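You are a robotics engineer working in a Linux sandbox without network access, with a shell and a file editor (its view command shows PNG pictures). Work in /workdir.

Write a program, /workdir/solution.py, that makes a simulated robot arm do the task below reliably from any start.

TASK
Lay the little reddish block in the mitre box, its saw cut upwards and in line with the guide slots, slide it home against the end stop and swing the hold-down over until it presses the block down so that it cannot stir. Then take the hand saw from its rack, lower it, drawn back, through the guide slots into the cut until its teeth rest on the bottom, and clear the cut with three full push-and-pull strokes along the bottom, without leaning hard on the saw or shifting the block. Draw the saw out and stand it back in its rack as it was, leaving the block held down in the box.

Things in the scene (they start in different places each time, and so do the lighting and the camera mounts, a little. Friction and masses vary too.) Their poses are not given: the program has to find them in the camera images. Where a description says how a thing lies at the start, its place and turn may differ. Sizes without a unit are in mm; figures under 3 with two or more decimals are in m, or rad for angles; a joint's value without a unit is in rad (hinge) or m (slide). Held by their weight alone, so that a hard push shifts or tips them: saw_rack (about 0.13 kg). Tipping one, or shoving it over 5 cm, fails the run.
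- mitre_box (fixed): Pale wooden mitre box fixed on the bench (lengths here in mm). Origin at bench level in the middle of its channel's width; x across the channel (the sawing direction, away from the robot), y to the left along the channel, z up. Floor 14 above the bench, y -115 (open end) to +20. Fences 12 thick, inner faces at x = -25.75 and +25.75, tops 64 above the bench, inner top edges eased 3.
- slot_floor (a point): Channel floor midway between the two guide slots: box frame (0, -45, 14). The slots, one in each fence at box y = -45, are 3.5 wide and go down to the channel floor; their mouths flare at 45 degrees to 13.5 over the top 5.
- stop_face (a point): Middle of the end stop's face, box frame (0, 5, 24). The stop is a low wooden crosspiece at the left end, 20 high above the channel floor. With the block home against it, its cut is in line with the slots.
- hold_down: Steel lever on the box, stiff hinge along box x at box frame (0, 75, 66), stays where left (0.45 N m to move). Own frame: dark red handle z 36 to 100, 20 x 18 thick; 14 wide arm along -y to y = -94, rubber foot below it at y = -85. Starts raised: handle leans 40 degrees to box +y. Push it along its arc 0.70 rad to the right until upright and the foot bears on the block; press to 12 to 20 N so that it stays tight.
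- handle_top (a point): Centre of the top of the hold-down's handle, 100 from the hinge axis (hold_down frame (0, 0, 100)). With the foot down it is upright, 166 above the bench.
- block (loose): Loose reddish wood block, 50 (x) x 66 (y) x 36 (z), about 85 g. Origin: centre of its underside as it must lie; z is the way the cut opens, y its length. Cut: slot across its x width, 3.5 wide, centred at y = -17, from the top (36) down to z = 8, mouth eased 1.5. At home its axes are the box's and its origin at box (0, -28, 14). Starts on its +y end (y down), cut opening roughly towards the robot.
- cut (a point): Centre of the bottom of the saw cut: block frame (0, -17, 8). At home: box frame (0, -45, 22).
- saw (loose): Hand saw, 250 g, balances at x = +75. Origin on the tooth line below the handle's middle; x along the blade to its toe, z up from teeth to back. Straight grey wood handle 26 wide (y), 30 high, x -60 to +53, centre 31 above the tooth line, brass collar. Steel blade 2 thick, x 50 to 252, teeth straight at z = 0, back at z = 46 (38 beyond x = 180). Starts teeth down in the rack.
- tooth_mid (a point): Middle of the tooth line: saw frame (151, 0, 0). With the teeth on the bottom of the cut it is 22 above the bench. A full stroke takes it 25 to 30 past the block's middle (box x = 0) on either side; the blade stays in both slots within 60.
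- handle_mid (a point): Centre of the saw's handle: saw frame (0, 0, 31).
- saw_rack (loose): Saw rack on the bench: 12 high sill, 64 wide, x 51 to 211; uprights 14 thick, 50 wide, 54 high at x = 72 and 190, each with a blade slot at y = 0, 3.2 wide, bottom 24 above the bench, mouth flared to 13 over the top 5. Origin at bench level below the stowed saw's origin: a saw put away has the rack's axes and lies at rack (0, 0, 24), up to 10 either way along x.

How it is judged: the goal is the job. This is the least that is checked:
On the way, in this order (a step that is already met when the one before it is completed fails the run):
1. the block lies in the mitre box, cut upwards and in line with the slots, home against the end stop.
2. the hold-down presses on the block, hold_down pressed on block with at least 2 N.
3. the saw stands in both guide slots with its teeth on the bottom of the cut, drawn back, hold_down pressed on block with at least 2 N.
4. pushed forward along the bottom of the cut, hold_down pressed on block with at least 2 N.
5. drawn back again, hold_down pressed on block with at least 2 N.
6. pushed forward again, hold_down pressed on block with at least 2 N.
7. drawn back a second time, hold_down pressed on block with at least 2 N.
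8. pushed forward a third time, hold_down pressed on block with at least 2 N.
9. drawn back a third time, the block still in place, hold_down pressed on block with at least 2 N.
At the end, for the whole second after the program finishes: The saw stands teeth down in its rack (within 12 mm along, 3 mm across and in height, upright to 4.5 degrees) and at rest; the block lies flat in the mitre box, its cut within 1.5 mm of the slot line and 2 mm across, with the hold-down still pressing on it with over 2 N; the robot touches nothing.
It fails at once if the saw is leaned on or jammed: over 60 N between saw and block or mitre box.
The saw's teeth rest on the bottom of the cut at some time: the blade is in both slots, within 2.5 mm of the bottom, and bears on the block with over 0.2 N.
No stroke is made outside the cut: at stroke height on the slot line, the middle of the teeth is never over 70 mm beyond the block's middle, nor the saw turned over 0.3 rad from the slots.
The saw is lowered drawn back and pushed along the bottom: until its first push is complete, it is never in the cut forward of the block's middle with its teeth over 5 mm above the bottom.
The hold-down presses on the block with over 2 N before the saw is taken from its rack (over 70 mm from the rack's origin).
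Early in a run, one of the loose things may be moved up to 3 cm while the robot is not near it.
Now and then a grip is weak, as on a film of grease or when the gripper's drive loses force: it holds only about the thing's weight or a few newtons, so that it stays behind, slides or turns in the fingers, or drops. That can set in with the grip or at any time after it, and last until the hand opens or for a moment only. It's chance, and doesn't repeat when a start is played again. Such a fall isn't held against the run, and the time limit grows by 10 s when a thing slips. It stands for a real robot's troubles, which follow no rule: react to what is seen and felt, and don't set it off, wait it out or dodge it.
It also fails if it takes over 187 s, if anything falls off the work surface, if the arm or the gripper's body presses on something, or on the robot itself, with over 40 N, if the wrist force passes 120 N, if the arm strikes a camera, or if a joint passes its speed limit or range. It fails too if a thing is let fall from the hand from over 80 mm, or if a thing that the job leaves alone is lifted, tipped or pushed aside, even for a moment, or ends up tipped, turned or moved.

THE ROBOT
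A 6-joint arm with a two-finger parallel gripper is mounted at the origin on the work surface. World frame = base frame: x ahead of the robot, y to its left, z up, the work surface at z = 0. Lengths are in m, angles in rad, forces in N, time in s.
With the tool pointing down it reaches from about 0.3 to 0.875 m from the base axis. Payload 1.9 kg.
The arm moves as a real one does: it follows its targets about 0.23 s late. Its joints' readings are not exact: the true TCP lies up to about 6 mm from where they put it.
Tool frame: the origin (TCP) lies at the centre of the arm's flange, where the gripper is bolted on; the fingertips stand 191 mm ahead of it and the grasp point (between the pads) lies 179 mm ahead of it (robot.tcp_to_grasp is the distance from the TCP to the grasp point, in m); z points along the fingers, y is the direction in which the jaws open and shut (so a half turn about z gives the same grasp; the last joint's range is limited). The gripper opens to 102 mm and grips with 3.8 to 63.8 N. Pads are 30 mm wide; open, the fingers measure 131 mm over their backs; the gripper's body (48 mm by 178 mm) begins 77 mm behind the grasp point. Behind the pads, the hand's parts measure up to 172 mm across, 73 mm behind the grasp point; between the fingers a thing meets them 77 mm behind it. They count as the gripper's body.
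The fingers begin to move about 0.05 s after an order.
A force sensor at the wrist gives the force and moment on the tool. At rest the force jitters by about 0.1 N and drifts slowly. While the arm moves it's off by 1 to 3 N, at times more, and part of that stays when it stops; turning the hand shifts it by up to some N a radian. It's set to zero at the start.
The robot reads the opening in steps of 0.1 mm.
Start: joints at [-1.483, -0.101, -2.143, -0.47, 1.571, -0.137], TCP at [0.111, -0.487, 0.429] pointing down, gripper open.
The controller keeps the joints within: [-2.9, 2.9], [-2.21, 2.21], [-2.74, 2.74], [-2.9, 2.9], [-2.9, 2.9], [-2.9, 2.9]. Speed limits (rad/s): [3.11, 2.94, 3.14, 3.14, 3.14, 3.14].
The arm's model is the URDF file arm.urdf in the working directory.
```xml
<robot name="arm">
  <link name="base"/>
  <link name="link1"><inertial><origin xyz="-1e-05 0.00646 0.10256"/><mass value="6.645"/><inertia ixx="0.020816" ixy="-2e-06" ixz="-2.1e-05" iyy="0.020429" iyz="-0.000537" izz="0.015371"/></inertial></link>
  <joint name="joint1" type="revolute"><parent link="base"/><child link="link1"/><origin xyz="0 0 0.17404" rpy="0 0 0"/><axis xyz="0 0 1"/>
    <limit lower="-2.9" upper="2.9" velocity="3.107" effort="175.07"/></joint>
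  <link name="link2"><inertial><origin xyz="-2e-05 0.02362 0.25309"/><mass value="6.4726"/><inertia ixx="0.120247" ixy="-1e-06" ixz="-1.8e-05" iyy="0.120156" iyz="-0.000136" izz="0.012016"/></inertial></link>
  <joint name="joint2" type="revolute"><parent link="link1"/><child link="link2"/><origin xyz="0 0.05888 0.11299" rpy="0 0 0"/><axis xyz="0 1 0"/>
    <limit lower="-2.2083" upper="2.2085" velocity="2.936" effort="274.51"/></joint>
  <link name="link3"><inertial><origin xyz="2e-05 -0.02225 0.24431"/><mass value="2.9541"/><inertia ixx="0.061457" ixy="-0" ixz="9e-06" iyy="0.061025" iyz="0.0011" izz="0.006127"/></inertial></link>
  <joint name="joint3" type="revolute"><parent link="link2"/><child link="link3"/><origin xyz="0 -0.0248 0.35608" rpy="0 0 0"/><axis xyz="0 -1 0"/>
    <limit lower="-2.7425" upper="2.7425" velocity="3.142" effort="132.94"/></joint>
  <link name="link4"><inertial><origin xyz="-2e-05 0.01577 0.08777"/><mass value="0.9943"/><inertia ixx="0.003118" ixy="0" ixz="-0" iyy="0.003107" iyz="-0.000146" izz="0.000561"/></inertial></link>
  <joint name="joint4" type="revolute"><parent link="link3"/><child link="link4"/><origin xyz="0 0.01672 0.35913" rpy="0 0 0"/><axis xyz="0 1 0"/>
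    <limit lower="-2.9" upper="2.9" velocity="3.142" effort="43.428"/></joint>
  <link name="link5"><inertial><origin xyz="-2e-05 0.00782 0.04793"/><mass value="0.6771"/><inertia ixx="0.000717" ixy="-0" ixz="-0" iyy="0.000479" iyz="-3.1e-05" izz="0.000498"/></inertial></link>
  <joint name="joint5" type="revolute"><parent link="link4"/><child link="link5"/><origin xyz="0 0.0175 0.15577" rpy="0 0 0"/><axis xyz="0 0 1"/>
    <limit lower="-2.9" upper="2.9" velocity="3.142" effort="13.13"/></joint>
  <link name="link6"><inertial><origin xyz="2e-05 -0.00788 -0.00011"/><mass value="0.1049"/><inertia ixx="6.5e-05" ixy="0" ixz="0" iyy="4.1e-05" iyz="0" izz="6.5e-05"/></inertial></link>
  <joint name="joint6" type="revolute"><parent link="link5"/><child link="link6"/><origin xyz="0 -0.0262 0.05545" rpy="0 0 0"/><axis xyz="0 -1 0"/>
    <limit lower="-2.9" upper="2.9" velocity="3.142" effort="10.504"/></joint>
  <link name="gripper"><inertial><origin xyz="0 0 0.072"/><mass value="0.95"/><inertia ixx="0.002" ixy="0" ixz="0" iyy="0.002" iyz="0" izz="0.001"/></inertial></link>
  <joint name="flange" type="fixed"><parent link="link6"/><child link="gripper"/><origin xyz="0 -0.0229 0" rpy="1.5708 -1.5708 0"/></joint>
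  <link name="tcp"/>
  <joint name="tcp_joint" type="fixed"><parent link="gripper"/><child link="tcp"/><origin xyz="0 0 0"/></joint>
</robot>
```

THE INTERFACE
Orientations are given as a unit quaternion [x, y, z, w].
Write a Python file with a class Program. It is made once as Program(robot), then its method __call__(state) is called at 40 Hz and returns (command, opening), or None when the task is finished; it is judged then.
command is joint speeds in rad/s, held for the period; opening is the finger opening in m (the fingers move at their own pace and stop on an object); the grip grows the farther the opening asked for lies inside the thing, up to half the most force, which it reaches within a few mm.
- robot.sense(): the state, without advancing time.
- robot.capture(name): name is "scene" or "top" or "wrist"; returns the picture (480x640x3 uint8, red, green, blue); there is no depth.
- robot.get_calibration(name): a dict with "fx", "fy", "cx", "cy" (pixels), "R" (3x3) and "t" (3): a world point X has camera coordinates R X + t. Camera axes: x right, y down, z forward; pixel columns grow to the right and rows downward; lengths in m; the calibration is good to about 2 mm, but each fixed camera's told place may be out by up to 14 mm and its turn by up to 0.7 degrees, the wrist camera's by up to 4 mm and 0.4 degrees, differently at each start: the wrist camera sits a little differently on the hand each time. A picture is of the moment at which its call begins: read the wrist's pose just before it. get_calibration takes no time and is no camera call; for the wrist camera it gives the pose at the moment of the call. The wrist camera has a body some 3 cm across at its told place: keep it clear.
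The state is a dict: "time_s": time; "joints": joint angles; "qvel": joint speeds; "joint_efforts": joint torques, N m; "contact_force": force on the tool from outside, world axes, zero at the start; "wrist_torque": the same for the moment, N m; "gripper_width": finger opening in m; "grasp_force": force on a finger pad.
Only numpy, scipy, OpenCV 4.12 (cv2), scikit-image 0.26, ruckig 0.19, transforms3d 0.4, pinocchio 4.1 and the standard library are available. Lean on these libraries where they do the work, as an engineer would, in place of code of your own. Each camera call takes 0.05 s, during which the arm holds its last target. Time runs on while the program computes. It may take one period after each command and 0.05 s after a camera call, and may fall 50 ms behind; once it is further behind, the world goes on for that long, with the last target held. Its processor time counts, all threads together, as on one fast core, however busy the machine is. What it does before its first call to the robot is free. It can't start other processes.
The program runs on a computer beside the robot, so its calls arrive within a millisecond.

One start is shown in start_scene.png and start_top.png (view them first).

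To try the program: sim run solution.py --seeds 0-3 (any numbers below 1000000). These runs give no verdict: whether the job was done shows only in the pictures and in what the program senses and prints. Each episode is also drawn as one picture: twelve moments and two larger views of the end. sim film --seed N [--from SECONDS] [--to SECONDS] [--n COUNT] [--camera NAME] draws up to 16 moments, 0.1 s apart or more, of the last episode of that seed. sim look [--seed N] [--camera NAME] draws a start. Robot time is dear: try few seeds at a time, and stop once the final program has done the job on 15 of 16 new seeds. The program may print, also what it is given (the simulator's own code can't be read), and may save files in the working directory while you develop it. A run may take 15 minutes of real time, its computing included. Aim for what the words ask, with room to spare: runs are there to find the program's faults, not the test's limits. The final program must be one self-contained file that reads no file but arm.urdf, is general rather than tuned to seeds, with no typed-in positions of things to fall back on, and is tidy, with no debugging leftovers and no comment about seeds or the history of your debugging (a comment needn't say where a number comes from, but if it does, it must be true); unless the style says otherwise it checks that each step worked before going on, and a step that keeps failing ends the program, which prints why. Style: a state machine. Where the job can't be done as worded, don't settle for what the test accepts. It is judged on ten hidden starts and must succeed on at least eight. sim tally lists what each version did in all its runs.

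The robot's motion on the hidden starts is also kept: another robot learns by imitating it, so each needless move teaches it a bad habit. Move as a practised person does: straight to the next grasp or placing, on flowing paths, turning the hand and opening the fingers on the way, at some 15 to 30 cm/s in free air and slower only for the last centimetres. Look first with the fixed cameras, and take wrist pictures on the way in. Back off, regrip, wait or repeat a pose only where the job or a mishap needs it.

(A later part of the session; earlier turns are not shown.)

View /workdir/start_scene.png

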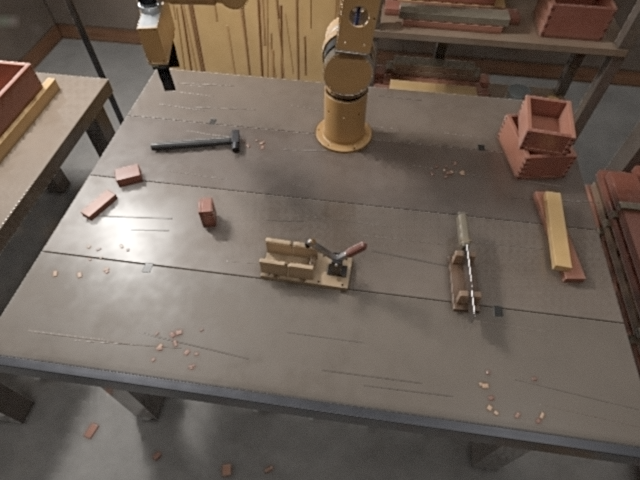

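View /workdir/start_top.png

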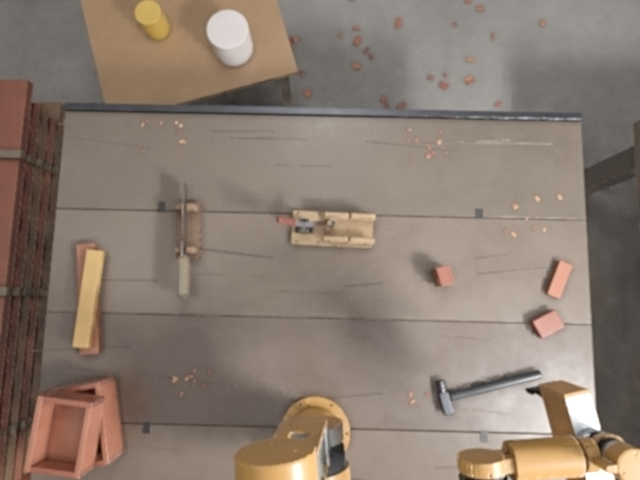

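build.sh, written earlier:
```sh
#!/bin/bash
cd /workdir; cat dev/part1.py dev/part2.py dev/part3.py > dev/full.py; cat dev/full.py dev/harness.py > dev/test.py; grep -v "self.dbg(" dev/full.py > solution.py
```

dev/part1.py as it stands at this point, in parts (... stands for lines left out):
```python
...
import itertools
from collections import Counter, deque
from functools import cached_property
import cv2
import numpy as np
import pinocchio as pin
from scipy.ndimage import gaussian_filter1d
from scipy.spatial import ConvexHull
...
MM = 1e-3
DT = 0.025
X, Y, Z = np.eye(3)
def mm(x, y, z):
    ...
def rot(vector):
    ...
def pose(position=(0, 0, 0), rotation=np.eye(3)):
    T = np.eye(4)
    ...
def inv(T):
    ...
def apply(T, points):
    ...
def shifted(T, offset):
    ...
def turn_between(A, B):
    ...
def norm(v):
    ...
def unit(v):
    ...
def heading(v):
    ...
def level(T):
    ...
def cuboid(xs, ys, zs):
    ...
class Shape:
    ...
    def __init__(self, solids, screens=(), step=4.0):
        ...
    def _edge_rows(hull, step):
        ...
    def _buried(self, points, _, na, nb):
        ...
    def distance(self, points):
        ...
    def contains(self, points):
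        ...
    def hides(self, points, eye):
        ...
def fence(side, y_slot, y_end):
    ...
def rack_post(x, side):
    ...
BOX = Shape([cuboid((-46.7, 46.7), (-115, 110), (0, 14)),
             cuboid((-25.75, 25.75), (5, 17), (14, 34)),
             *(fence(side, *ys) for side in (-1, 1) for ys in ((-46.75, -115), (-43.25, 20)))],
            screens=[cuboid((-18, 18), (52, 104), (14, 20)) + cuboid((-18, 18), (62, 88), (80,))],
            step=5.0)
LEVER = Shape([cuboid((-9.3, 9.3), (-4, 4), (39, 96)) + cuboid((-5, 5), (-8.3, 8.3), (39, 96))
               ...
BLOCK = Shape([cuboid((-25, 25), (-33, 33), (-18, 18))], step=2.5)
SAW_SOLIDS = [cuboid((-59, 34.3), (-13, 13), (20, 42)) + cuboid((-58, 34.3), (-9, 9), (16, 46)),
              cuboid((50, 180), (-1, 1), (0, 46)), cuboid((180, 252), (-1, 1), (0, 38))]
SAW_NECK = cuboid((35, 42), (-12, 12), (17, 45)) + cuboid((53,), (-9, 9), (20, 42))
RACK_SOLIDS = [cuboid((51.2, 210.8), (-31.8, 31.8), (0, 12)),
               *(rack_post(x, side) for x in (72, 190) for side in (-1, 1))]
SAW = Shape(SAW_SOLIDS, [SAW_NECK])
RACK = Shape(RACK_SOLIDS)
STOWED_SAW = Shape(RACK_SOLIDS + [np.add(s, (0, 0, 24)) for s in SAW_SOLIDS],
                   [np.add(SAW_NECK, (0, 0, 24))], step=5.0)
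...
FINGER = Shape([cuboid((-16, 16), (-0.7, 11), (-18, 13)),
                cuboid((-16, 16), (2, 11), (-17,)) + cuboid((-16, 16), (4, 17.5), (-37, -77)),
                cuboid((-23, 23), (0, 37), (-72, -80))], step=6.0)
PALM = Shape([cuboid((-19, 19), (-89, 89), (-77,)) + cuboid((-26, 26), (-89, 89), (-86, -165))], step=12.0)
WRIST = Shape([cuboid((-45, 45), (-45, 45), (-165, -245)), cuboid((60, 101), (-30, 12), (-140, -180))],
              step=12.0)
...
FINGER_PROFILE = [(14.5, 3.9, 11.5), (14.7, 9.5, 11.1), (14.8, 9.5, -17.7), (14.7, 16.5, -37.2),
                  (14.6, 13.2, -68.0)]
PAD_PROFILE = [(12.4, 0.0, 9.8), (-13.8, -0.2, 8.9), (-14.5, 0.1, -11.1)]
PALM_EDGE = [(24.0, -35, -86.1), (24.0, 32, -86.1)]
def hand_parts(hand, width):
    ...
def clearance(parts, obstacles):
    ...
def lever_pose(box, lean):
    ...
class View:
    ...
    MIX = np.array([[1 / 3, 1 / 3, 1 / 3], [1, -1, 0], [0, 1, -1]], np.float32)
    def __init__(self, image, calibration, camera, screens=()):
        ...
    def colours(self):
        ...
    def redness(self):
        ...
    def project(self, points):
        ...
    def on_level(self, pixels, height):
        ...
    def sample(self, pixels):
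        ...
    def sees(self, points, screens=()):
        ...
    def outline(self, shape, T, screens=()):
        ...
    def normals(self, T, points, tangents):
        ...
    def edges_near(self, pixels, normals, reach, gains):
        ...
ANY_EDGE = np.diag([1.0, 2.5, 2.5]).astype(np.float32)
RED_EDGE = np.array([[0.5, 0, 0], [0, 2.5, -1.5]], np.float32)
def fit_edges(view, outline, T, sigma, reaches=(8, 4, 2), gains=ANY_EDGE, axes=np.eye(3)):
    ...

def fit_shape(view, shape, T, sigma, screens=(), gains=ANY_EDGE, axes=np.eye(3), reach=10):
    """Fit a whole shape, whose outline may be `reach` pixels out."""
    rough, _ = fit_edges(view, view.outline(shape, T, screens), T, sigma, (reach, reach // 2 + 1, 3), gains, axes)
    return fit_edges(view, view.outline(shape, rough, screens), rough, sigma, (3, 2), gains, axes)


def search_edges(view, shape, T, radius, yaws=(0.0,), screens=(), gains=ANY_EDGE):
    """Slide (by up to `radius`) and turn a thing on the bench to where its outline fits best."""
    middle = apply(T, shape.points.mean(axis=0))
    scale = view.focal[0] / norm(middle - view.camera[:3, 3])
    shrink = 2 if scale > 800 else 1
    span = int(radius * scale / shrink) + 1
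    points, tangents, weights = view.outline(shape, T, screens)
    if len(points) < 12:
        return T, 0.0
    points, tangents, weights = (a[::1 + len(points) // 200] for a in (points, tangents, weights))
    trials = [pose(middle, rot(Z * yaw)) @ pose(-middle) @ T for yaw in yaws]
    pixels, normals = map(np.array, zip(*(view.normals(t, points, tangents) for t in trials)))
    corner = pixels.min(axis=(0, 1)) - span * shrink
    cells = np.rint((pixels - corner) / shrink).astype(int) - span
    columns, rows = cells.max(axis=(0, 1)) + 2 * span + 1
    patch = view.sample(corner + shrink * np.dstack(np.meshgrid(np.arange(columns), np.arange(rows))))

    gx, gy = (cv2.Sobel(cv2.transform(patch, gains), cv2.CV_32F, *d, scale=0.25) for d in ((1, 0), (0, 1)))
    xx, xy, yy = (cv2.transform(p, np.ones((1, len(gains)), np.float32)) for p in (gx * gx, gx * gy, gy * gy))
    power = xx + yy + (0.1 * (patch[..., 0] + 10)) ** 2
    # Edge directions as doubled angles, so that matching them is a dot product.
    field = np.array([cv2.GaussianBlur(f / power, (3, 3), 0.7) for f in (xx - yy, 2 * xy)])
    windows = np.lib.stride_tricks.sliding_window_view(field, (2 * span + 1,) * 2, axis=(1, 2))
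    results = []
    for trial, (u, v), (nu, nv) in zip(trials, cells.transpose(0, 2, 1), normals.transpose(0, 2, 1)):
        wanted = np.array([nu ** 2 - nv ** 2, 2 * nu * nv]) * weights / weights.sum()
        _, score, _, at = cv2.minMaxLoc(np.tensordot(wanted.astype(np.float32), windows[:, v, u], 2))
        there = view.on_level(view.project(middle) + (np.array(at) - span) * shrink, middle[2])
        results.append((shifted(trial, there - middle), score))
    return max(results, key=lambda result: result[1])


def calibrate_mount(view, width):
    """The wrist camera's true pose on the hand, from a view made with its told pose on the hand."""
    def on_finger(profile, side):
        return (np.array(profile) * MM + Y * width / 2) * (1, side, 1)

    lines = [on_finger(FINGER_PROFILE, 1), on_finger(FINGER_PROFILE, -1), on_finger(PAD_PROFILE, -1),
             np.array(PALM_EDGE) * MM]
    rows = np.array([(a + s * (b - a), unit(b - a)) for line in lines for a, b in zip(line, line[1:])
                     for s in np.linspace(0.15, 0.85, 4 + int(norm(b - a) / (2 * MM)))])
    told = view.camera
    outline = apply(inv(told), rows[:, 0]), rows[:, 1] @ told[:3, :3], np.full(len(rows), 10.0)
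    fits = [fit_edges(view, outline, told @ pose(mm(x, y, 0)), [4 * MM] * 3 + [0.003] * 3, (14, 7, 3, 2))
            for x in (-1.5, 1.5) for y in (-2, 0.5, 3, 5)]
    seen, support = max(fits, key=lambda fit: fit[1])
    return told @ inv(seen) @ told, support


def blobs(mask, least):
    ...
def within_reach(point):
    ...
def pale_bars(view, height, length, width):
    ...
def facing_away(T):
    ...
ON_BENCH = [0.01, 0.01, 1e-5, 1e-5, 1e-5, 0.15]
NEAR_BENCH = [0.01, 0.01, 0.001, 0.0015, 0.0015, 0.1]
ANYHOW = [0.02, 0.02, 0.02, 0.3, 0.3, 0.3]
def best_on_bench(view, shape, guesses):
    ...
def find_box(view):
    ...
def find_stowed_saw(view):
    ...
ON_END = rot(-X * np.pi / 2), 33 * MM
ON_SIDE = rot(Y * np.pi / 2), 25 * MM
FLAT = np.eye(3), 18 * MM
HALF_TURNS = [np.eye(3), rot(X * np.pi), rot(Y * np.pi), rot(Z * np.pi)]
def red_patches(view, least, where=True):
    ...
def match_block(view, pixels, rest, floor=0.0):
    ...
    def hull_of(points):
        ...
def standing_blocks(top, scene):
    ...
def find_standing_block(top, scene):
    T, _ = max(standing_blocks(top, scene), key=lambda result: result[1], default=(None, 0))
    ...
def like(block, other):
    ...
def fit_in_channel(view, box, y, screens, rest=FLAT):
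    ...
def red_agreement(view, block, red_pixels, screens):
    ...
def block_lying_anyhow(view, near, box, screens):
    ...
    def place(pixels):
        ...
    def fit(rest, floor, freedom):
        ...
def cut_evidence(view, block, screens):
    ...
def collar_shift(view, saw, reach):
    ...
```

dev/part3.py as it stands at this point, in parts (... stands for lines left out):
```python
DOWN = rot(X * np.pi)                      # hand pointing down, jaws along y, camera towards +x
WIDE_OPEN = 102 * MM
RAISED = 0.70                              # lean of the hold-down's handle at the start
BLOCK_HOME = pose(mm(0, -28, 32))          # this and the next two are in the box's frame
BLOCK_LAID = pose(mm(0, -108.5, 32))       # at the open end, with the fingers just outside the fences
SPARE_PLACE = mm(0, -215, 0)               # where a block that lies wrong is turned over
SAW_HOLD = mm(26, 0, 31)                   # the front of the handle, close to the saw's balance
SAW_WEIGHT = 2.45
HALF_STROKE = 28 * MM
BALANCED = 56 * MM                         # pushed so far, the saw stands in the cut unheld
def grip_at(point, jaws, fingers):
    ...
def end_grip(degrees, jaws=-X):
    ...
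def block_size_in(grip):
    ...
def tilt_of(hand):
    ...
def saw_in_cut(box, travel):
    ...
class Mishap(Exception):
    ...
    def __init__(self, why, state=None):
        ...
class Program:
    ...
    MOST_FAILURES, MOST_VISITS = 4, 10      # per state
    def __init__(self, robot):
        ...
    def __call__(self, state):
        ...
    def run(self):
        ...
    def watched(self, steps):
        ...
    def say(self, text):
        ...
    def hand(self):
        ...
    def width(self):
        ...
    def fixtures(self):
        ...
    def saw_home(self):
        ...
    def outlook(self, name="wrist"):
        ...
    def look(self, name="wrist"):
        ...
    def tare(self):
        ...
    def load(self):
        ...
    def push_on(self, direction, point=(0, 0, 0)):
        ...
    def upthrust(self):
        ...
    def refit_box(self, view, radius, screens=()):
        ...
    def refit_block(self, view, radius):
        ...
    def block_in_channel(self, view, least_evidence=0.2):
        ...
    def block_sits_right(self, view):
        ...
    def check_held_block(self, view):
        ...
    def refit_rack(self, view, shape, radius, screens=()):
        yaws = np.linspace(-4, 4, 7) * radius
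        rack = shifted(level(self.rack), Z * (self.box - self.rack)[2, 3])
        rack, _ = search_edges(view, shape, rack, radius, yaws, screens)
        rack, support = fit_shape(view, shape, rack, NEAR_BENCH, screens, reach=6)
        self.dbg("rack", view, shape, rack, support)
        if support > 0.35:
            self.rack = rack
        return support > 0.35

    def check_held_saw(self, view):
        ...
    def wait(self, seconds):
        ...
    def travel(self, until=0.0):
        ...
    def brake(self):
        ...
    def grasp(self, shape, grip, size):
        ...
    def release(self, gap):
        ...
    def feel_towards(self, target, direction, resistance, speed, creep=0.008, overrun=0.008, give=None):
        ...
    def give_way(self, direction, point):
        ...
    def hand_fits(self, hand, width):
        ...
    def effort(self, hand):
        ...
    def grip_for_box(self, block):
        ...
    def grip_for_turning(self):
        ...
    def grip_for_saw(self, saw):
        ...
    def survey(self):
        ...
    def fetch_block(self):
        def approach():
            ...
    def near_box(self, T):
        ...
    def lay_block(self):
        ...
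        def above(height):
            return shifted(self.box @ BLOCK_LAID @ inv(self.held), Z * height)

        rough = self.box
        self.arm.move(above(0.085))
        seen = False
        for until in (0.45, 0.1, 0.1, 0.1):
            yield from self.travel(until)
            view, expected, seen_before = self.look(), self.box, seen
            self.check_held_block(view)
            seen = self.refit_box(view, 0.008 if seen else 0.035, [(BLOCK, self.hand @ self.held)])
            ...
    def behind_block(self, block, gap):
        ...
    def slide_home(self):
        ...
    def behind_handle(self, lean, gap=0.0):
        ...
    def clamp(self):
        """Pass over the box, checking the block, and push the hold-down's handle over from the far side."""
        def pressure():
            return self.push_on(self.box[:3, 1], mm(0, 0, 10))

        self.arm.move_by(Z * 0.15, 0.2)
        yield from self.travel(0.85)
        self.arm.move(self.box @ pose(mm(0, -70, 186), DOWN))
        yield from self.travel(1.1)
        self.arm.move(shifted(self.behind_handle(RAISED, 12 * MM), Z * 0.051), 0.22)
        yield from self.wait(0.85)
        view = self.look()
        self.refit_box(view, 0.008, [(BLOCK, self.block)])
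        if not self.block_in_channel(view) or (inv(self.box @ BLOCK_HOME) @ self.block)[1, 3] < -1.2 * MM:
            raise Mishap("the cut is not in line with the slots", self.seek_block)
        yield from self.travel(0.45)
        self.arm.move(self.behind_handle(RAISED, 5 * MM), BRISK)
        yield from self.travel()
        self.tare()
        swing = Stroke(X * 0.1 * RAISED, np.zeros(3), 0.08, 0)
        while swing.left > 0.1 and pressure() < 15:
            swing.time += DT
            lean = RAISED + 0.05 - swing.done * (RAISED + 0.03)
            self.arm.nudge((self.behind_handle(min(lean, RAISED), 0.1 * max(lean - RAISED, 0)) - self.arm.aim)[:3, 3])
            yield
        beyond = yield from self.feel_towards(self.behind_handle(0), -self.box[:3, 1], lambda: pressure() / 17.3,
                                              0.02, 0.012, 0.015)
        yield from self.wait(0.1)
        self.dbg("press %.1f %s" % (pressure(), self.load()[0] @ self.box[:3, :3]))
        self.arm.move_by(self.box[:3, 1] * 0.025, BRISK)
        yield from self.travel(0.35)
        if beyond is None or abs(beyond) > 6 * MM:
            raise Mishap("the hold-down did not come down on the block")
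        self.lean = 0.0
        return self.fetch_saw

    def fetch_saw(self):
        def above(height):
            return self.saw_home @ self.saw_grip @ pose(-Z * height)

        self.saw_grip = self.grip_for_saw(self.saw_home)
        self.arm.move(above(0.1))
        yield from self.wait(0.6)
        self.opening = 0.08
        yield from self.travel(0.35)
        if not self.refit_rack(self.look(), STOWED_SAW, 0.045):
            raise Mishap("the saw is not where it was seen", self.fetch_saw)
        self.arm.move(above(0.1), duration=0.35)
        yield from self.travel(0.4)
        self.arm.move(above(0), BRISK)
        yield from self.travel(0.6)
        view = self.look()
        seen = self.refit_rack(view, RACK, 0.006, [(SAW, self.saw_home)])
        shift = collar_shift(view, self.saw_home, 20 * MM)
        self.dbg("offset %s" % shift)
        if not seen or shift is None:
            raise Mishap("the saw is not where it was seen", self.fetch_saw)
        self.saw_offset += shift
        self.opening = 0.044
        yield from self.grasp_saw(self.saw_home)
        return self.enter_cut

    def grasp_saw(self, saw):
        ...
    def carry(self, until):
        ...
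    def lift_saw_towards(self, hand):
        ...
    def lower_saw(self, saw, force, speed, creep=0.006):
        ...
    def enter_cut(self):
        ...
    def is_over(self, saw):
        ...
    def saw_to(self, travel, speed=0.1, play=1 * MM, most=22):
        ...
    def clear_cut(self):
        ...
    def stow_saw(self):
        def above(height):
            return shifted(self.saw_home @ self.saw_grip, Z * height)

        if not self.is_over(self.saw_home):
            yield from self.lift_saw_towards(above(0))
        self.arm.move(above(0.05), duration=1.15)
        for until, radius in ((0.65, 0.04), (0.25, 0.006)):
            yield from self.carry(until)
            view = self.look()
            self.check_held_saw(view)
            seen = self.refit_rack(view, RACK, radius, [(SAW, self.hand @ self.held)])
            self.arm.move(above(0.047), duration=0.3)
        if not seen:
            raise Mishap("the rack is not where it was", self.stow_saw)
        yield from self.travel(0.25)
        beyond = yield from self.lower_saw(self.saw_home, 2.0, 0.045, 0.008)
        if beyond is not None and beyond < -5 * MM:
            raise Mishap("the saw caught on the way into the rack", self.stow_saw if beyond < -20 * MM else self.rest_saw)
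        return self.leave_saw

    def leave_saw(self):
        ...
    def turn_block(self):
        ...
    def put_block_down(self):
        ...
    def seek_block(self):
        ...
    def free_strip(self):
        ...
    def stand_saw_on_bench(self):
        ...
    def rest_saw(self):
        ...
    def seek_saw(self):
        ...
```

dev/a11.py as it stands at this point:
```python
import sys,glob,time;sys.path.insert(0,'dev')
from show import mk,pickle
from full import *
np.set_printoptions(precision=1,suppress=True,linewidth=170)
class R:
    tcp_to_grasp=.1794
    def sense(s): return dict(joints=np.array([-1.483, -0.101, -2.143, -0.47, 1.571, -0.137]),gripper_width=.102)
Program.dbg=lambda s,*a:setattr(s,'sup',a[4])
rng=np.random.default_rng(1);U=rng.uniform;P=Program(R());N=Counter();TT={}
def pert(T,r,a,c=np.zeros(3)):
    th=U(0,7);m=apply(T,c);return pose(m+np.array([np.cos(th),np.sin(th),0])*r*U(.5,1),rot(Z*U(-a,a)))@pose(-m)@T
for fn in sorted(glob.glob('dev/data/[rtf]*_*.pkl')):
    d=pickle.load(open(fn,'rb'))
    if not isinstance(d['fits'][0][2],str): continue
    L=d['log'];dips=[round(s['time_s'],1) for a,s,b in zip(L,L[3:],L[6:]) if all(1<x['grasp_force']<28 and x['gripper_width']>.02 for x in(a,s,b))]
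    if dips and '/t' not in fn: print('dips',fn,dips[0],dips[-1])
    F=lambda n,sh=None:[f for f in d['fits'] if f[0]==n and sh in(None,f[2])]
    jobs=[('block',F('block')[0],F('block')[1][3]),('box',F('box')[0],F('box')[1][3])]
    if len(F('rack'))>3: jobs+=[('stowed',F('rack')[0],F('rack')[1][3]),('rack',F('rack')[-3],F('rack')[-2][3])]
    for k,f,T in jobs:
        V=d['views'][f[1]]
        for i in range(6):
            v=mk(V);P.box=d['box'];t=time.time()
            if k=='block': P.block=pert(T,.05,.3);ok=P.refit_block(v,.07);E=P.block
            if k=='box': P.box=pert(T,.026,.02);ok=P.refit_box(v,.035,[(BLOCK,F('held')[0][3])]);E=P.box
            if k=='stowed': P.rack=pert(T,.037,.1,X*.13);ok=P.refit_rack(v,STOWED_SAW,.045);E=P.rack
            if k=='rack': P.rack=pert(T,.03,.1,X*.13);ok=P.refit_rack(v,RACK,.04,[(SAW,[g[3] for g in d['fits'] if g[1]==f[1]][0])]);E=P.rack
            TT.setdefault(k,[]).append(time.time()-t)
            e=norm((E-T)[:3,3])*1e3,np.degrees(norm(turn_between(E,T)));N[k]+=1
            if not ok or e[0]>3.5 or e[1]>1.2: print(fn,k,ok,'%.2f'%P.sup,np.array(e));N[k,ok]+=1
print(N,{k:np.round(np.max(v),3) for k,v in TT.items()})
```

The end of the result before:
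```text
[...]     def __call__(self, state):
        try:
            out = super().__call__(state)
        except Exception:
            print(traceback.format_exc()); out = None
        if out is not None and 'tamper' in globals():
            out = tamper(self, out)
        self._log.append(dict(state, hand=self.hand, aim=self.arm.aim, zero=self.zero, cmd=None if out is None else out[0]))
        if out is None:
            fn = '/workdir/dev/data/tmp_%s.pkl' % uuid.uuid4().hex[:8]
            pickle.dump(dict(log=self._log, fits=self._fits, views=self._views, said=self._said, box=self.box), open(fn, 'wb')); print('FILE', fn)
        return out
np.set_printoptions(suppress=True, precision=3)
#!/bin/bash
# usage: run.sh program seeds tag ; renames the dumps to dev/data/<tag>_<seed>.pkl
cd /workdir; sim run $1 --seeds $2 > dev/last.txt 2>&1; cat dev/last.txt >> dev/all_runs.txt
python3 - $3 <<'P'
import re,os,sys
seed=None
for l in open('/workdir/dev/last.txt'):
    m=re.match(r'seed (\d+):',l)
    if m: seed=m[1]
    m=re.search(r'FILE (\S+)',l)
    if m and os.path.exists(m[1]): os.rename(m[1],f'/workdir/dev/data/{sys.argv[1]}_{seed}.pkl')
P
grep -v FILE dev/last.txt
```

```bash
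cd /workdir && cp dev/part1.py dev/part1.bak && python3 - <<'E'
s=open('dev/part1.py').read()
a=s.index('def search_edges'); b=s.index('def calibrate_mount')
new='''def edge_field(colours, gains):
    """The direction of the edge at each pixel as a doubled angle, so that matching is a dot product."""
    gx, gy = (cv2.Sobel(cv2.transform(colours, gains), cv2.CV_32F, *d, scale=0.25) for d in ((1, 0), (0, 1)))
    xx, xy, yy = (cv2.transform(p, np.ones((1, len(gains)), np.float32)) for p in (gx * gx, gx * gy, gy * gy))
    power = xx + yy + (0.1 * (colours[..., 0] + 10)) ** 2
    return cv2.GaussianBlur(np.dstack([(xx - yy) / power, 2 * xy / power]), (3, 3), 0.7)


def search_edges(view, shape, T, radius, yaws=(0.0,), screens=(), gains=ANY_EDGE):
    """Slide (by up to `radius`) and turn a thing on the bench to where its outline fits best."""
    outline = view.outline(shape, T, screens)
    points, tangents, weights = (part[::1 + len(part) // 160] for part in outline)
    if len(points) < 12:
        return T, 0.0
    world, middle = apply(T, points), apply(T, shape.points.mean(axis=0))
    scale = view.focal[0] / norm(middle - view.camera[:3, 3])
    shrink = 2 if scale > 800 else 1
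    step = shrink / scale
    span = int(radius / step) + 1
    trials = [pose(middle, rot(Z * yaw)) @ pose(-middle) @ T for yaw in yaws]
    swings = np.rint([(apply(trial, points) - world)[:, :2] / step for trial in trials]).astype(int)
    margin = np.abs(swings).max()
    squares = world[:, None] + np.array(cuboid((-1, 1), (-1, 1), (0,))) * (span + margin) * step
    pixels = np.clip(view.project(squares), 0, (640, 480))
    low, high = pixels.min(axis=(0, 1)), pixels.max(axis=(0, 1))
    field = edge_field(view.sample(np.dstack(np.meshgrid(*map(np.arange, low, high, (shrink, shrink))))), gains)

    # How well each point of the outline fits, at every place in its square.
    lens = np.c_[np.diag(view.focal), view.centre - low] / shrink
    to_field = np.vstack([lens, Z]) @ inv(view.camera)[:3]
    _, normals = view.normals(T, points, tangents)
    marks = []
    for corner, (u, v), weight in zip(squares[:, 0], normals, weights / weights.sum()):
        warp = np.c_[to_field[:, :2] * step, to_field @ np.r_[corner, 1]]
        square = cv2.warpPerspective(field, warp, (2 * (span + margin) + 1,) * 2, flags=cv2.WARP_INVERSE_MAP)
        marks.append(square @ np.float32([weight * (u * u - v * v), weight * 2 * u * v]))
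    windows = np.lib.stride_tricks.sliding_window_view(np.array(marks), (2 * span + 1,) * 2, axis=(1, 2))
    results = []
    for trial, (x, y) in zip(trials, (swings + margin).transpose(0, 2, 1)):
        _, score, _, at = cv2.minMaxLoc(windows[np.arange(len(points)), y, x].sum(axis=0))
        results.append((shifted(trial, np.r_[np.array(at) - span, 0] * step), score))
    return max(results, key=lambda result: result[1])


'''
open('dev/part1.py','w').write(s[:a]+new+s[b:])
E
dev/build.sh; python3 dev/a11.py | tail -70; cat dev/a5.py
```

```text
dev/data/r_18.pkl block True 0.43 [11.1 12.9]
dev/data/r_18.pkl block True 0.61 [7.3 4.9]
dev/data/r_18.pkl block False 0.26 [31.5 11.7]
dev/data/r_18.pkl block False 0.28 [37.8  8.7]
dev/data/r_18.pkl block True 0.43 [11.2 13.1]
dev/data/r_18.pkl block False 0.27 [29.8 10.4]
dev/data/r_2.pkl stowed True 0.67 [4.6 0.1]
dev/data/r_3.pkl stowed True 0.59 [13.7  0.4]
dev/data/r_3.pkl stowed True 0.46 [3.  1.2]
dev/data/r_3.pkl rack True 0.52 [14.8  0.2]
dev/data/r_6.pkl stowed True 0.61 [5.3 0.2]
dev/data/ta_18.pkl box True 0.56 [3.5 0.8]
dev/data/ta_18.pkl box True 0.44 [18.5  1.2]
dev/data/ta_18.pkl box True 0.55 [3.5 0.8]
dev/data/ta_18.pkl box True 0.55 [3.6 0.9]
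dev/data/ta_18.pkl box True 0.38 [16.8  1.2]
dev/data/ta_18.pkl box True 0.55 [3.5 0.8]
dev/data/tb_8.pkl block True 0.86 [16.   0.2]
dev/data/tb_8.pkl block True 0.86 [16.   0.2]
dev/data/tb_8.pkl block True 0.85 [16.   0.2]
dev/data/tb_8.pkl block True 0.85 [16.   0.2]
dev/data/tb_8.pkl block True 0.86 [16.   0.2]
dev/data/tb_8.pkl block True 0.85 [16.   0.1]
dev/data/tb_8.pkl rack False 0.34 [34.5  5.7]
dev/data/tf_12.pkl stowed True 0.48 [14.   0.1]
Counter({'block': 84, 'box': 84, 'stowed': 60, 'rack': 60, ('block', np.True_): 9, ('box', np.True_): 6, ('stowed', np.True_): 5, ('block', np.False_): 3, ('rack', np.True_): 1, ('rack', np.False_): 1}) {'block': np.float64(0.029), 'box': np.float64(0.045), 'stowed': np.float64(0.066), 'rack': np.float64(0.032)}
import pickle,sys,time,glob
sys.path.insert(0,'dev')
from part1 import *
from viz import *
from p2 import fk
np.set_printoptions(precision=2,suppress=True,linewidth=190)
ims=[];out=[]
for i in range(24):
    d=pickle.load(open(f'dev/data/start_{i}.pkl','rb'))
    t=time.time()
    top,scene=[View(d[n][0],d[n][1],inv(pose(d[n][1]['t'],d[n][1]['R']))) for n in('top','scene')]
    im,c,st=d['wrist'];mount=inv(fk(st['joints'])@pose(Z*.1794))@inv(pose(c['t'],c['R']))
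    m,q=calibrate_mount(View(im,c,mount),.102);E=inv(mount)@m
    B,S,K=find_box(top),find_stowed_saw(top),find_standing_block(top,scene);t=time.time()-t
    B2,S2=find_box(scene),find_stowed_saw(scene)
    f=lambda T,a=0:np.r_[T[:2,3],heading(T[:3,a]*(-1 if a else 1))] if T is not None else None
    g=lambda A,B:None if A is None or B is None else ((A-B)[:2,3]*1e3).round()
    print(i,f(B),f(S),f(K,2),'r %.2f rel %.2f'%(norm(K[:2,3]),f(K,2)[2]-heading(K[:3,3])),g(B,B2),g(S,S2),E[:3,3]*1e3,'%.2f %.2f'%(q,t),np.sort([m for _,m in standing_blocks(top,scene)]))
    ims.append(draw(top,[(top.outline(s,T)[0][::2],T) for s,T in((BOX,B),(STOWED_SAW,S),(BLOCK,K)) if T is not None],1.3)[180:460,180:660]);out.append((B,S,K))
grid(ims,4);pickle.dump(out,open('dev/data/poses.pkl','wb'))
```

```bash
cd /workdir && grep -h " offset " dev/all_runs.txt | awk '{printf "%.1f ", $3*1000}'; echo; grep -h " rack " dev/all_runs.txt | awk '{printf "%s ", $3}'; echo; grep -h " box " dev/all_runs.txt | awk '{printf "%s ", $3}'; cat dev/show.py; cat dev/viz.py
```

```text
3.0 1.8 4.8 -5.0 3.8 0.0 -4.5 -4.2 -5.2 -0.5 5.5 -5.2 5.3 
0.65 0.60 0.48 0.60 0.76 0.61 0.77 0.77 0.62 0.69 0.79 0.81 0.82 0.80 0.64 0.74 0.79 0.77 0.73 0.54 0.76 0.81 0.82 0.73 0.59 0.75 0.74 0.71 0.71 0.58 0.76 0.84 0.86 0.76 0.50 0.65 0.73 0.73 0.67 0.59 0.73 0.64 0.75 0.74 0.73 0.71 0.49 0.67 0.63 0.72 0.83 0.80 0.69 0.37 0.72 0.49 0.65 0.58 0.72 0.64 0.72 0.73 
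0.61 0.65 0.80 0.65 0.60 0.63 0.75 0.68 0.68 0.70 0.67 0.74 0.68 0.65 0.61 0.61 0.64 0.69 0.63 0.68 0.70 0.00 0.61 0.71 0.67 0.74 0.68 0.63 0.54 0.73 0.61 0.64 0.59 0.59 0.60 0.66 0.73 0.68 0.65 0.64 0.67 0.64 0.71 0.61 0.63 0.70 0.60 0.65 0.64 0.71 0.70 0.59 0.66 0.68 0.59 0.59 0.71 0.59 0.59 0.71 0.64 0.60 0.69 0.70 0.63 0.68 0.41 0.63 0.58 0.00 0.73 0.64 0.64 0.63 0.72 0.63 0.61 0.73 import pickle,sys
sys.path.insert(0,'dev')
from part1 import *
from viz import *
from a1 import plot
def mk(v): return View(v['image'],dict(fx=v['focal'][0],fy=v['focal'][1],cx=v['centre'][0],cy=v['centre'][1]),v['camera'],hand_parts(v['hand'],v['state']['gripper_width']))
if __name__=='__main__':
    d=pickle.load(open(f'dev/data/{sys.argv[1]}.pkl','rb'));t0,t1=(float(a) for a in sys.argv[2:4]) if len(sys.argv)>2 else (0,999)
    ims=[]
    for i,v in enumerate(d['views']):
        if i<3 or not t0<=v['state']['time_s']<=t1: continue
        im=draw(mk(v),[(mk(v).outline(globals()[f[2]],f[3])[0],f[3]) for f in d['fits'] if f[1]==i],1);cv2.putText(im,'#%d %.2f '%(i,v['state']['time_s'])+' '.join('%s %.2f'%(f[0],f[4]) for f in d['fits'] if f[1]==i),(5,472),0,.55,(0,0,0),2);ims.append(im)
    if ims: grid(ims if len(ims)<=12 else [cv2.resize(i,None,fx=.75,fy=.75,interpolation=3) for i in ims[:24]],3 if len(ims)<=12 else 4)
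    L=[s for s in d['log'] if t0<=s['time_s']<=t1];t=np.array([s['time_s'] for s in L]);R=d['box'][:3,:3];A=lambda k:np.array([s[k] for s in L])
    plot(t,[('F box',(A('contact_force')-A('zero')[:,:3])@R),('M box',(A('wrist_torque')-A('zero')[:,3:])@R),('hand in box mm',apply(inv(d['box']),A('hand')[:,:3,3])*1e3),('aim-hand',((A('aim')-A('hand'))[:,:3,3]@R*1e3).clip(-6,6)),('w,gf',np.c_[A('gripper_width')*1e3,A('grasp_force')]),('speed',norm(np.gradient(A('hand')[:,:3,3],t,axis=0))),('q',A('joints'))],'pics/m2.png',H=220)
import numpy as np,cv2
from part1 import apply
def draw(view,items,z=2,crop=None):
    im=cv2.resize(view.image,None,fx=z,fy=z,interpolation=cv2.INTER_CUBIC)[...,::-1].copy()
    for k,(pts,T) in enumerate(items):
        for p in view.project(apply(T,pts)):
            cv2.circle(im,tuple(np.rint(((p+.5)*z-.5)*16).astype(int).tolist()),14,[(0,255,0),(255,0,0),(0,255,255),(255,0,255)][k%4],-1,16,4)
    return im
def grid(ims,n,fn='pics/m.png'):
    ims=list(ims)
    while len(ims)%n: ims.append(ims[0]*0)
    cv2.imwrite(fn,np.vstack([np.hstack(ims[i:i+n]) for i in range(0,len(ims),n)]))
```

```bash
cd /workdir && python3 - <<'E'
s=open('dev/part3.py').read()
s=s.replace('''        rack, support = fit_shape(view, shape, rack, NEAR_BENCH, screens, reach=6)
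''','''        # One face of an upright is easily taken for the other.
        fits = [fit_shape(view, shape, rack @ pose(mm(x, 0, 0)), NEAR_BENCH, screens, reach=6) for x in (0, -14, 14)]
        rack, support = max(fits, key=lambda fit: fit[1])
        self.alts = sorted(f[1] for f in fits)  # self.dbg(
''')
open('dev/part3.py','w').write(s)
s=open('dev/a11.py').read()
s=s.replace("('rack',F('rack')[-3],F('rack')[-2][3])]","('rack',F('rack')[-3],F('rack')[-2][3]),('r2',F('rack')[1],F('rack')[1][3]),('r4',F('rack')[-2],F('rack')[-2][3])]")
s=s.replace("            TT.set","""            if k=='r2': P.rack=pert(T,.005,.02,X*.13)@pose(X*.014*(i%3-1));ok=P.refit_rack(v,RACK,.006,[(SAW,P.rack@pose(Z*.024))]);E=P.rack
            if k=='r4': P.rack=pert(T,.005,.02,X*.13)@pose(X*.014*(i%3-1));ok=P.refit_rack(v,RACK,.006,[(SAW,[g[3] for g in d['fits'] if g[1]==f[1]][0])]);E=P.rack
            if i==1 and k in('r2','r4'): print('   ',k,np.round(P.alts,2).tolist())
            TT.set""")
s=s.replace("if not ok or e[0]>3.5","if k=='block': continue\n            if not ok or e[0]>3.5")
open('dev/a11.py','w').write(s)
E
dev/build.sh; python3 dev/a11.py | tail -70
```

```text
dev/data/r_4.pkl r2 True 0.63 [5.3 0. ]
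dev/data/r_4.pkl r4 True 0.62 [5.3 0. ]
    r4 [0.44, 0.55, 0.82]
dev/data/r_4.pkl r4 True 0.62 [5.3 0. ]
dev/data/r_4.pkl r4 True 0.62 [5.3 0. ]
dev/data/r_5.pkl r2 True 0.55 [6.8 0.2]
    r2 [0.46, 0.51, 0.7]
dev/data/r_5.pkl r2 True 0.53 [23.1  0. ]
dev/data/r_5.pkl r2 True 0.56 [6.8 0.2]
dev/data/r_5.pkl r2 True 0.55 [6.7 0.1]
dev/data/r_5.pkl r4 True 0.61 [3.9 0. ]
    r4 [0.43, 0.53, 0.71]
dev/data/r_5.pkl r4 True 0.57 [7.4 0. ]
dev/data/r_5.pkl r4 True 0.61 [3.9 0. ]
dev/data/r_5.pkl r4 True 0.57 [7.4 0. ]
dev/data/r_6.pkl r2 True 0.62 [5.1 0.2]
    r2 [0.45, 0.47, 0.73]
dev/data/r_6.pkl r2 True 0.54 [6.2 0.3]
dev/data/r_6.pkl r2 True 0.66 [5.1 0.2]
dev/data/r_6.pkl r2 True 0.52 [6.2 0.4]
dev/data/r_6.pkl r4 True 0.62 [4.7 0.1]
    r4 [0.45, 0.47, 0.79]
dev/data/r_6.pkl r4 True 0.64 [6.2 0.1]
dev/data/r_6.pkl r4 True 0.62 [4.7 0.1]
dev/data/r_6.pkl r4 True 0.64 [6.2 0.1]
dev/data/r_7.pkl r2 True 0.65 [5.3 0.1]
    r2 [0.52, 0.56, 0.79]
dev/data/r_7.pkl r2 True 0.67 [5.3 0.1]
dev/data/r_7.pkl r2 True 0.57 [22.5  0.1]
dev/data/r_7.pkl r4 True 0.64 [5.4 0. ]
    r4 [0.5, 0.56, 0.86]
dev/data/r_7.pkl r4 True 0.64 [5.4 0. ]
dev/data/r_7.pkl r4 True 0.64 [5.4 0. ]
dev/data/r_7.pkl r4 True 0.64 [5.4 0. ]
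dev/data/ta_18.pkl box True 0.55 [3.6 0.8]
dev/data/ta_18.pkl box True 0.55 [3.6 0.8]
dev/data/ta_18.pkl box True 0.55 [3.6 0.9]
dev/data/ta_18.pkl box True 0.56 [3.5 0.8]
dev/data/ta_18.pkl box True 0.55 [3.6 0.9]
dev/data/ta_18.pkl stowed False 0.29 [36.9  4.9]
dev/data/ta_18.pkl r2 True 0.61 [5.2 0. ]
    r2 [0.47, 0.53, 0.65]
dev/data/ta_18.pkl r2 True 0.55 [22.3  0.1]
dev/data/ta_18.pkl r2 True 0.46 [21.9  0. ]
dev/data/ta_18.pkl r2 True 0.55 [22.3  0.1]
dev/data/ta_18.pkl r4 True 0.57 [4.6 0. ]
    r4 [0.42, 0.56, 0.73]
dev/data/ta_18.pkl r4 True 0.59 [5.4 0.1]
dev/data/ta_18.pkl r4 True 0.56 [4.6 0. ]
dev/data/ta_18.pkl r4 True 0.58 [22.  0.]
dev/data/tb_8.pkl rack False 0.33 [19.4  4.4]
dev/data/tb_8.pkl rack True 0.41 [13.5  1.4]
dev/data/tb_8.pkl rack False 0.32 [21.9  2.1]
    r2 [0.56, 0.6, 0.78]
    r4 [0.4, 0.46, 0.75]
dev/data/tb_8.pkl r4 True 0.47 [10.5  0.2]
dev/data/tb_8.pkl r4 True 0.43 [4.6 0.3]
dev/data/td_10.pkl r2 True 0.61 [5.4 0.2]
    r2 [0.51, 0.57, 0.75]
dev/data/td_10.pkl r2 True 0.64 [22.1  0. ]
dev/data/td_10.pkl r2 True 0.47 [8.3 0. ]
dev/data/td_10.pkl r2 True 0.63 [22.1  0. ]
dev/data/td_10.pkl r4 True 0.65 [5.5 0. ]
    r4 [0.46, 0.58, 0.8]
dev/data/td_10.pkl r4 True 0.60 [5.7 0. ]
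dev/data/td_10.pkl r4 True 0.65 [5.5 0. ]
dev/data/td_10.pkl r4 True 0.60 [5.7 0. ]
    r2 [0.58, 0.64, 0.68]
    r4 [0.44, 0.47, 0.72]
Counter({'block': 84, 'box': 84, 'stowed': 60, 'rack': 60, 'r2': 60, 'r4': 60, ('r4', np.True_): 32, ('r2', np.True_): 29, ('box', np.True_): 5, ('stowed', np.True_): 2, ('rack', np.True_): 2, ('rack', np.False_): 2, ('stowed', np.False_): 1}) {'block': np.float64(0.036), 'box': np.float64(0.048), 'stowed': np.float64(0.092), 'rack': np.float64(0.043), 'r2': np.float64(0.032), 'r4': np.float64(0.035)}
```

```bash
cd /workdir && python3 - <<'E'
s=open('dev/part3.py').read()
a=s.index("        # One face of an upright"); b=s.index('        self.dbg("rack"')
s=s[:a]+"        rack, support = fit_shape(view, shape, rack, NEAR_BENCH, screens, reach=6)\n"+s[b:]
open('dev/part3.py','w').write(s)
s=open('dev/a11.py').read()
s=s.replace("RACK,.006,","RACK,.02,").replace("            if i==1 and k in('r2','r4'): print('   ',k,np.round(P.alts,2).tolist())\n","")
open('dev/a11.py','w').write(s)
E
dev/build.sh; python3 dev/a11.py | tail -70
```

```text
dev/data/r_2.pkl stowed True 0.67 [4.6 0.1]
dev/data/r_3.pkl stowed True 0.45 [4.8 1.9]
dev/data/r_3.pkl rack True 0.51 [14.8  0.2]
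dev/data/ta_18.pkl box True 0.55 [3.6 0.8]
dev/data/ta_18.pkl box True 0.55 [3.6 0.8]
dev/data/ta_18.pkl box True 0.55 [3.6 0.9]
dev/data/ta_18.pkl box True 0.56 [3.5 0.8]
dev/data/ta_18.pkl box True 0.55 [3.6 0.9]
dev/data/ta_18.pkl stowed False 0.29 [36.9  4.9]
dev/data/tb_8.pkl rack False 0.33 [19.4  4.4]
dev/data/tb_8.pkl rack True 0.41 [13.5  1.4]
dev/data/tb_8.pkl rack False 0.32 [21.9  2.1]
Counter({'block': 84, 'box': 84, 'stowed': 60, 'rack': 60, 'r2': 60, 'r4': 60, ('box', np.True_): 5, ('stowed', np.True_): 2, ('rack', np.True_): 2, ('rack', np.False_): 2, ('stowed', np.False_): 1}) {'block': np.float64(0.04), 'box': np.float64(0.067), 'stowed': np.float64(0.097), 'rack': np.float64(0.036), 'r2': np.float64(0.026), 'r4': np.float64(0.026)}
```

```bash
cd /workdir && python3 - <<'E'
s=open('dev/part3.py').read()
s=s.replace("np.linspace(-4, 4, 7) * radius","np.linspace(-1.7, 1.7, 7) * radius")
s=s.replace("seen = self.refit_rack(view, RACK, 0.006,","seen = self.refit_rack(view, RACK, 0.02,")
s=s.replace("((0.65, 0.04), (0.25, 0.006))","((0.65, 0.035), (0.25, 0.02))")
s=s.replace("0.008 if seen else 0.035","0.02 if seen else 0.035")
s=s.replace("pressure() / 17.3","pressure() / 17")
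open('dev/part3.py','w').write(s)
s=open('dev/a11.py').read()
s=s.replace(".037,.1,",".037,.06,").replace("pert(T,.03,.1,","pert(T,.03,.04,").replace("RACK,.04,","RACK,.035,")
s=s.replace("F('box')[1][3])]\n","F('box')[1][3]),('b2',F('box')[1],F('box')[1][3])]\n",1)
s=s.replace("            TT.set","""            if k=='b2': P.box=pert(T,.017,.01);ok=P.refit_box(v,.02,[(BLOCK,F('held')[1][3])]);E=P.box
            TT.set""")
s=s.replace("    for k,f,T in jobs:","""    if len(F('rack'))>1:
        v=mk(d['views'][0]);r=find_stowed_saw(v);b=find_box(v);T=F('rack')[1][3];B=F('box')[1][3]
        print('   coarse',(B-b)[:3,3]*1e3,np.degrees(turn_between(b,B)[2]).round(2),(T-r-B+b)[:3,3]*1e3,np.degrees(turn_between(r,T)[2]).round(2))
    for k,f,T in jobs:""")
open('dev/a11.py','w').write(s)
E
dev/build.sh; python3 dev/a11.py | tail -70; cp dev/data/poses.pkl dev/data/poses_old.pkl; python3 dev/a5.py; python3 - <<'E'
import pickle,numpy as np
a,b=[pickle.load(open(f'/workdir/dev/data/{n}.pkl','rb')) for n in('poses','poses_old')]
print((np.abs(np.array(a)-np.array(b))[:,:,:3,3].max(axis=2)*1e3).round(1).T)
E
```

```text
   coarse [ 10.9 -24.9  -0.4] 0.23 [ 0.5  0.7 -1. ] 0.46
   coarse [-16.9  -5.7   0.2] 0.57 [ 5.3  2.5 -1.2] -0.68
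   coarse [-3.6  4.3  0.2] 0.26 [ 2.9 -1.9 -0.5] -0.88
dev/data/r_3.pkl rack True 0.51 [14.8  0.2]
   coarse [10.9 -5.6  0.5] 0.58 [-8.6 -0.3  0.1] 0.17
   coarse [ 2.6 -4.1  0.7] 0.47 [ 0.   1.4 -0.6] 0.02
   coarse [ 0.2 -0.9  0.6] -0.71 [ 7.2 -1.1 -1.9] -1.58
   coarse [-2.7 -1.2  0.5] -2.01 [ 7.6 -2.4 -0.4] -1.07
   coarse [ -1.9 -12.7   0.1] 0.35 [-0.7  0.7 -0.8] 0.59
dev/data/ta_18.pkl box True 0.55 [3.5 0.8]
dev/data/ta_18.pkl box True 0.55 [3.5 0.9]
dev/data/ta_18.pkl box True 0.55 [3.6 0.9]
dev/data/ta_18.pkl box True 0.37 [14.4  1. ]
dev/data/ta_18.pkl box True 0.55 [3.6 0.9]
   coarse [-3.4  3.5  0.4] -0.08 [ 3.7 -2.8 -0.4] -0.8
dev/data/tb_8.pkl rack True 0.41 [13.5  1.4]
   coarse [-14.6 -10.4   0.5] 0.33 [ 2.2 -1.1 -0.4] 0.15
   coarse [ 1.  -6.6  0.2] 0.52 [ 2.7 -1.4  0.5] 0.55
   coarse [15.5 -4.4  0.1] -0.44 [ 0.2 -0.1 -1.3] -1.17
   coarse [ -0.6 -12.8   0.6] 0.27 [-1.1 -3.4 -0.4] 0.34
dev/data/tf_12.pkl stowed True 0.47 [14.   0.1]
dev/data/tf_12.pkl stowed True 0.47 [14.   0.1]
Counter({'block': 84, 'box': 84, 'b2': 84, 'stowed': 60, 'rack': 60, 'r2': 60, 'r4': 60, ('box', np.True_): 5, ('rack', np.True_): 2, ('stowed', np.True_): 2}) {'block': np.float64(0.035), 'box': np.float64(0.045), 'b2': np.float64(0.035), 'stowed': np.float64(0.051), 'rack': np.float64(0.025), 'r2': np.float64(0.023), 'r4': np.float64(0.024)}
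0 [ 0.67 -0.07 -0.16] [0.47 0.33 0.07] [ 0.43 -0.29 -0.59] r 0.51 rel -0.00 [23. -1.] [26. -3.] [-2.47 -3.34  0.03] 0.88 0.13 [2.97 3.92]
1 [ 0.62 -0.03  0.13] [ 0.4   0.21 -0.02] [ 0.39 -0.27 -0.03] r 0.48 rel 0.56 [-22.  18.] [-20.  14.] [ 2.01 -2.62 -0.26] 0.93 0.16 [2.95 3.89]
2 [ 0.68 -0.12 -0.14] [ 0.45  0.4  -0.13] [ 0.48 -0.2   0.17] r 0.52 rel 0.57 [ 14. -14.] [18. -4.] [-1.16 -3.69 -1.8 ] 0.89 0.15 [2.79 4.02]
3 [ 0.71 -0.02  0.02] [ 0.43  0.17 -0.09] [ 0.58 -0.37  0.08] r 0.69 rel 0.64 [ -2. -10.] [-4. -0.] [-1.31 -1.07  1.17] 0.88 0.13 [2.91 3.78]
4 [ 0.64 -0.01 -0.14] [ 0.49  0.31 -0.1 ] [ 0.56 -0.24 -0.61] r 0.61 rel -0.20 [1. 2.] [14. -0.] [-0.55  0.59 -3.38] 0.89 0.13 [2.94 3.86]
5 [ 0.67 -0.07 -0.08] [ 0.5   0.15 -0.14] [ 0.41 -0.19 -0.22] r 0.45 rel 0.21 [-4.  6.] [-1.  8.] [-1.31  1.82 -1.28] 0.82 0.13 [3.08 4.  ]
6 [ 0.6  -0.07 -0.03] [ 0.52  0.24 -0.03] [ 0.33 -0.36 -0.23] r 0.49 rel 0.60 [-10.  -5.] [-7. -3.] [-2.38 -1.62  2.28] 0.88 0.12 [2.93 3.8 ]
7 [ 0.53  0.04 -0.05] [0.47 0.24 0.11] [ 0.37 -0.28 -0.67] r 0.47 rel -0.01 None [ 18. -10.] [ 0.85 -0.93  0.33] 0.90 0.13 [2.06 2.92 3.96]
8 [ 0.51 -0.04  0.08] [ 0.47  0.3  -0.04] [ 0.36 -0.36 -0.67] r 0.51 rel 0.12 None [-16.   2.] [ 0.86 -2.05  0.08] 0.90 0.14 [2.93 3.86]
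9 [0.57 0.09 0.07] [0.47 0.34 0.12] [ 0.5  -0.17  0.61] r 0.53 rel 0.93 None [22. -1.] [-2.   -2.01  0.65] 0.83 0.15 [1.73 2.01 2.84 3.82]
10 [ 0.65 -0.08 -0.12] [0.5  0.22 0.08] [ 0.56 -0.34  0.49] r 0.66 rel 1.04 [ -6. -10.] [ -6. -10.] [ 1.51 -2.73 -2.99] 0.93 0.13 [2.92 3.76]
11 [ 0.56  0.02 -0.14] [ 0.44  0.25 -0.1 ] [ 0.41 -0.31 -0.01] r 0.51 rel 0.65 [-9. 11.] [-3. 12.] [-1.08 -3.76 -2.69] 0.87 0.13 [1.77 3.06 3.88]
12 [ 0.52  0.16 -0.11] [ 0.36  0.38 -0.13] [ 0.54 -0.21  0.13] r 0.58 rel 0.49 None [-9. 17.] [-0.65 -0.52  2.37] 0.87 0.13 [2.1  3.02 3.91]
13 [ 0.59  0.06 -0.08] [ 0.48  0.33 -0.13] [ 0.51 -0.18 -0.15] r 0.54 rel 0.20 None [16. 10.] [-2.52 -2.12  1.5 ] 0.82 0.11 [2.95 4.07]
14 [ 0.68 -0.12  0.11] [0.4  0.37 0.07] [ 0.58 -0.27 -0.29] r 0.64 rel 0.14 [642. 678.] [1. 3.] [-1.88 -3.12 -0.15] 0.85 0.10 [2.81 3.91]
15 [ 0.58  0.   -0.14] [ 0.5   0.21 -0.03] [ 0.58 -0.29  0.54] r 0.65 rel 1.01 None [-2.  3.] [ 2.72 -0.6   1.96] 0.87 0.11 [2.97 3.69]
16 [ 0.6   0.02 -0.05] [0.39 0.21 0.13] [ 0.38 -0.3   0.08] r 0.48 rel 0.75 None None [ 0.36 -3.55  1.09] 0.86 0.10 [2.91 3.86]
17 [ 0.56 -0.06 -0.04] [0.41 0.41 0.03] [ 0.41 -0.24 -0.89] r 0.48 rel -0.37 None [-21.  15.] [-0.09  0.46  2.75] 0.89 0.10 [2.94 4.05]
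18 [ 0.68 -0.04 -0.14] [0.43 0.27 0.01] [ 0.55 -0.2  -1.15] r 0.59 rel -0.81 [-9. -2.] [-10.  -1.] [-1.18 -4.03  1.55] 0.86 0.11 [3.01 4.02]
19 [ 0.62 -0.03 -0.13] [0.49 0.21 0.03] [ 0.38 -0.22 -0.22] r 0.44 rel 0.32 None [26. 11.] [ 1.03 -2.63 -0.55] 0.91 0.09 [2.95 3.94]
20 [ 0.54 -0.05  0.01] [0.42 0.35 0.16] [ 0.48 -0.34 -0.24] r 0.59 rel 0.38 [-3. -7.] [-5. -5.] [-0.99 -0.76  0.99] 0.88 0.11 [2.18 2.76 3.88]
21 [ 0.6   0.01 -0.13] [ 0.52  0.31 -0.12] [ 0.57 -0.33 -0.5 ] r 0.66 rel 0.03 [17. 12.] [19. 17.] [-0.55 -0.19  1.06] 0.90 0.11 [2.92 3.96]
22 [ 0.66 -0.07  0.03] [0.49 0.29 0.1 ] [ 0.39 -0.43 -0.22] r 0.58 rel 0.62 [  9. -14.] [11. -9.] [-1.25 -2.51 -1.87] 0.91 0.09 [2.77 3.93]
23 [ 0.58  0.03 -0.13] [ 0.41  0.3  -0.08] [ 0.46 -0.3  -0.06] r 0.55 rel 0.52 [  5. -18.] [  7. -13.] [-1.07 -2.25  2.42] 0.89 0.10 [2.9  3.95]
[[ 0.   0.   0.4  0.2  0.   0.   0.1  2.6  0.   0.   0.   0.   0.1  0.2
   0.   0.1  0.   0.   0.   0.1  0.   0.   0.   0. ]
 [ 0.6  7.   9.5  1.5  2.   0.8  3.1 11.3  0.2  0.3  0.5  0.7  1.5  2.
   0.3  0.3  3.4  2.9  1.   7.2  2.9  0.1  0.3  0.8]
 [ 0.1  0.   0.   0.1  0.   0.1  0.1  0.   0.1  0.   0.1  0.1  0.   0.1
   0.   0.   0.1  0.   0.   0.   0.1  0.   0.   0. ]]
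```

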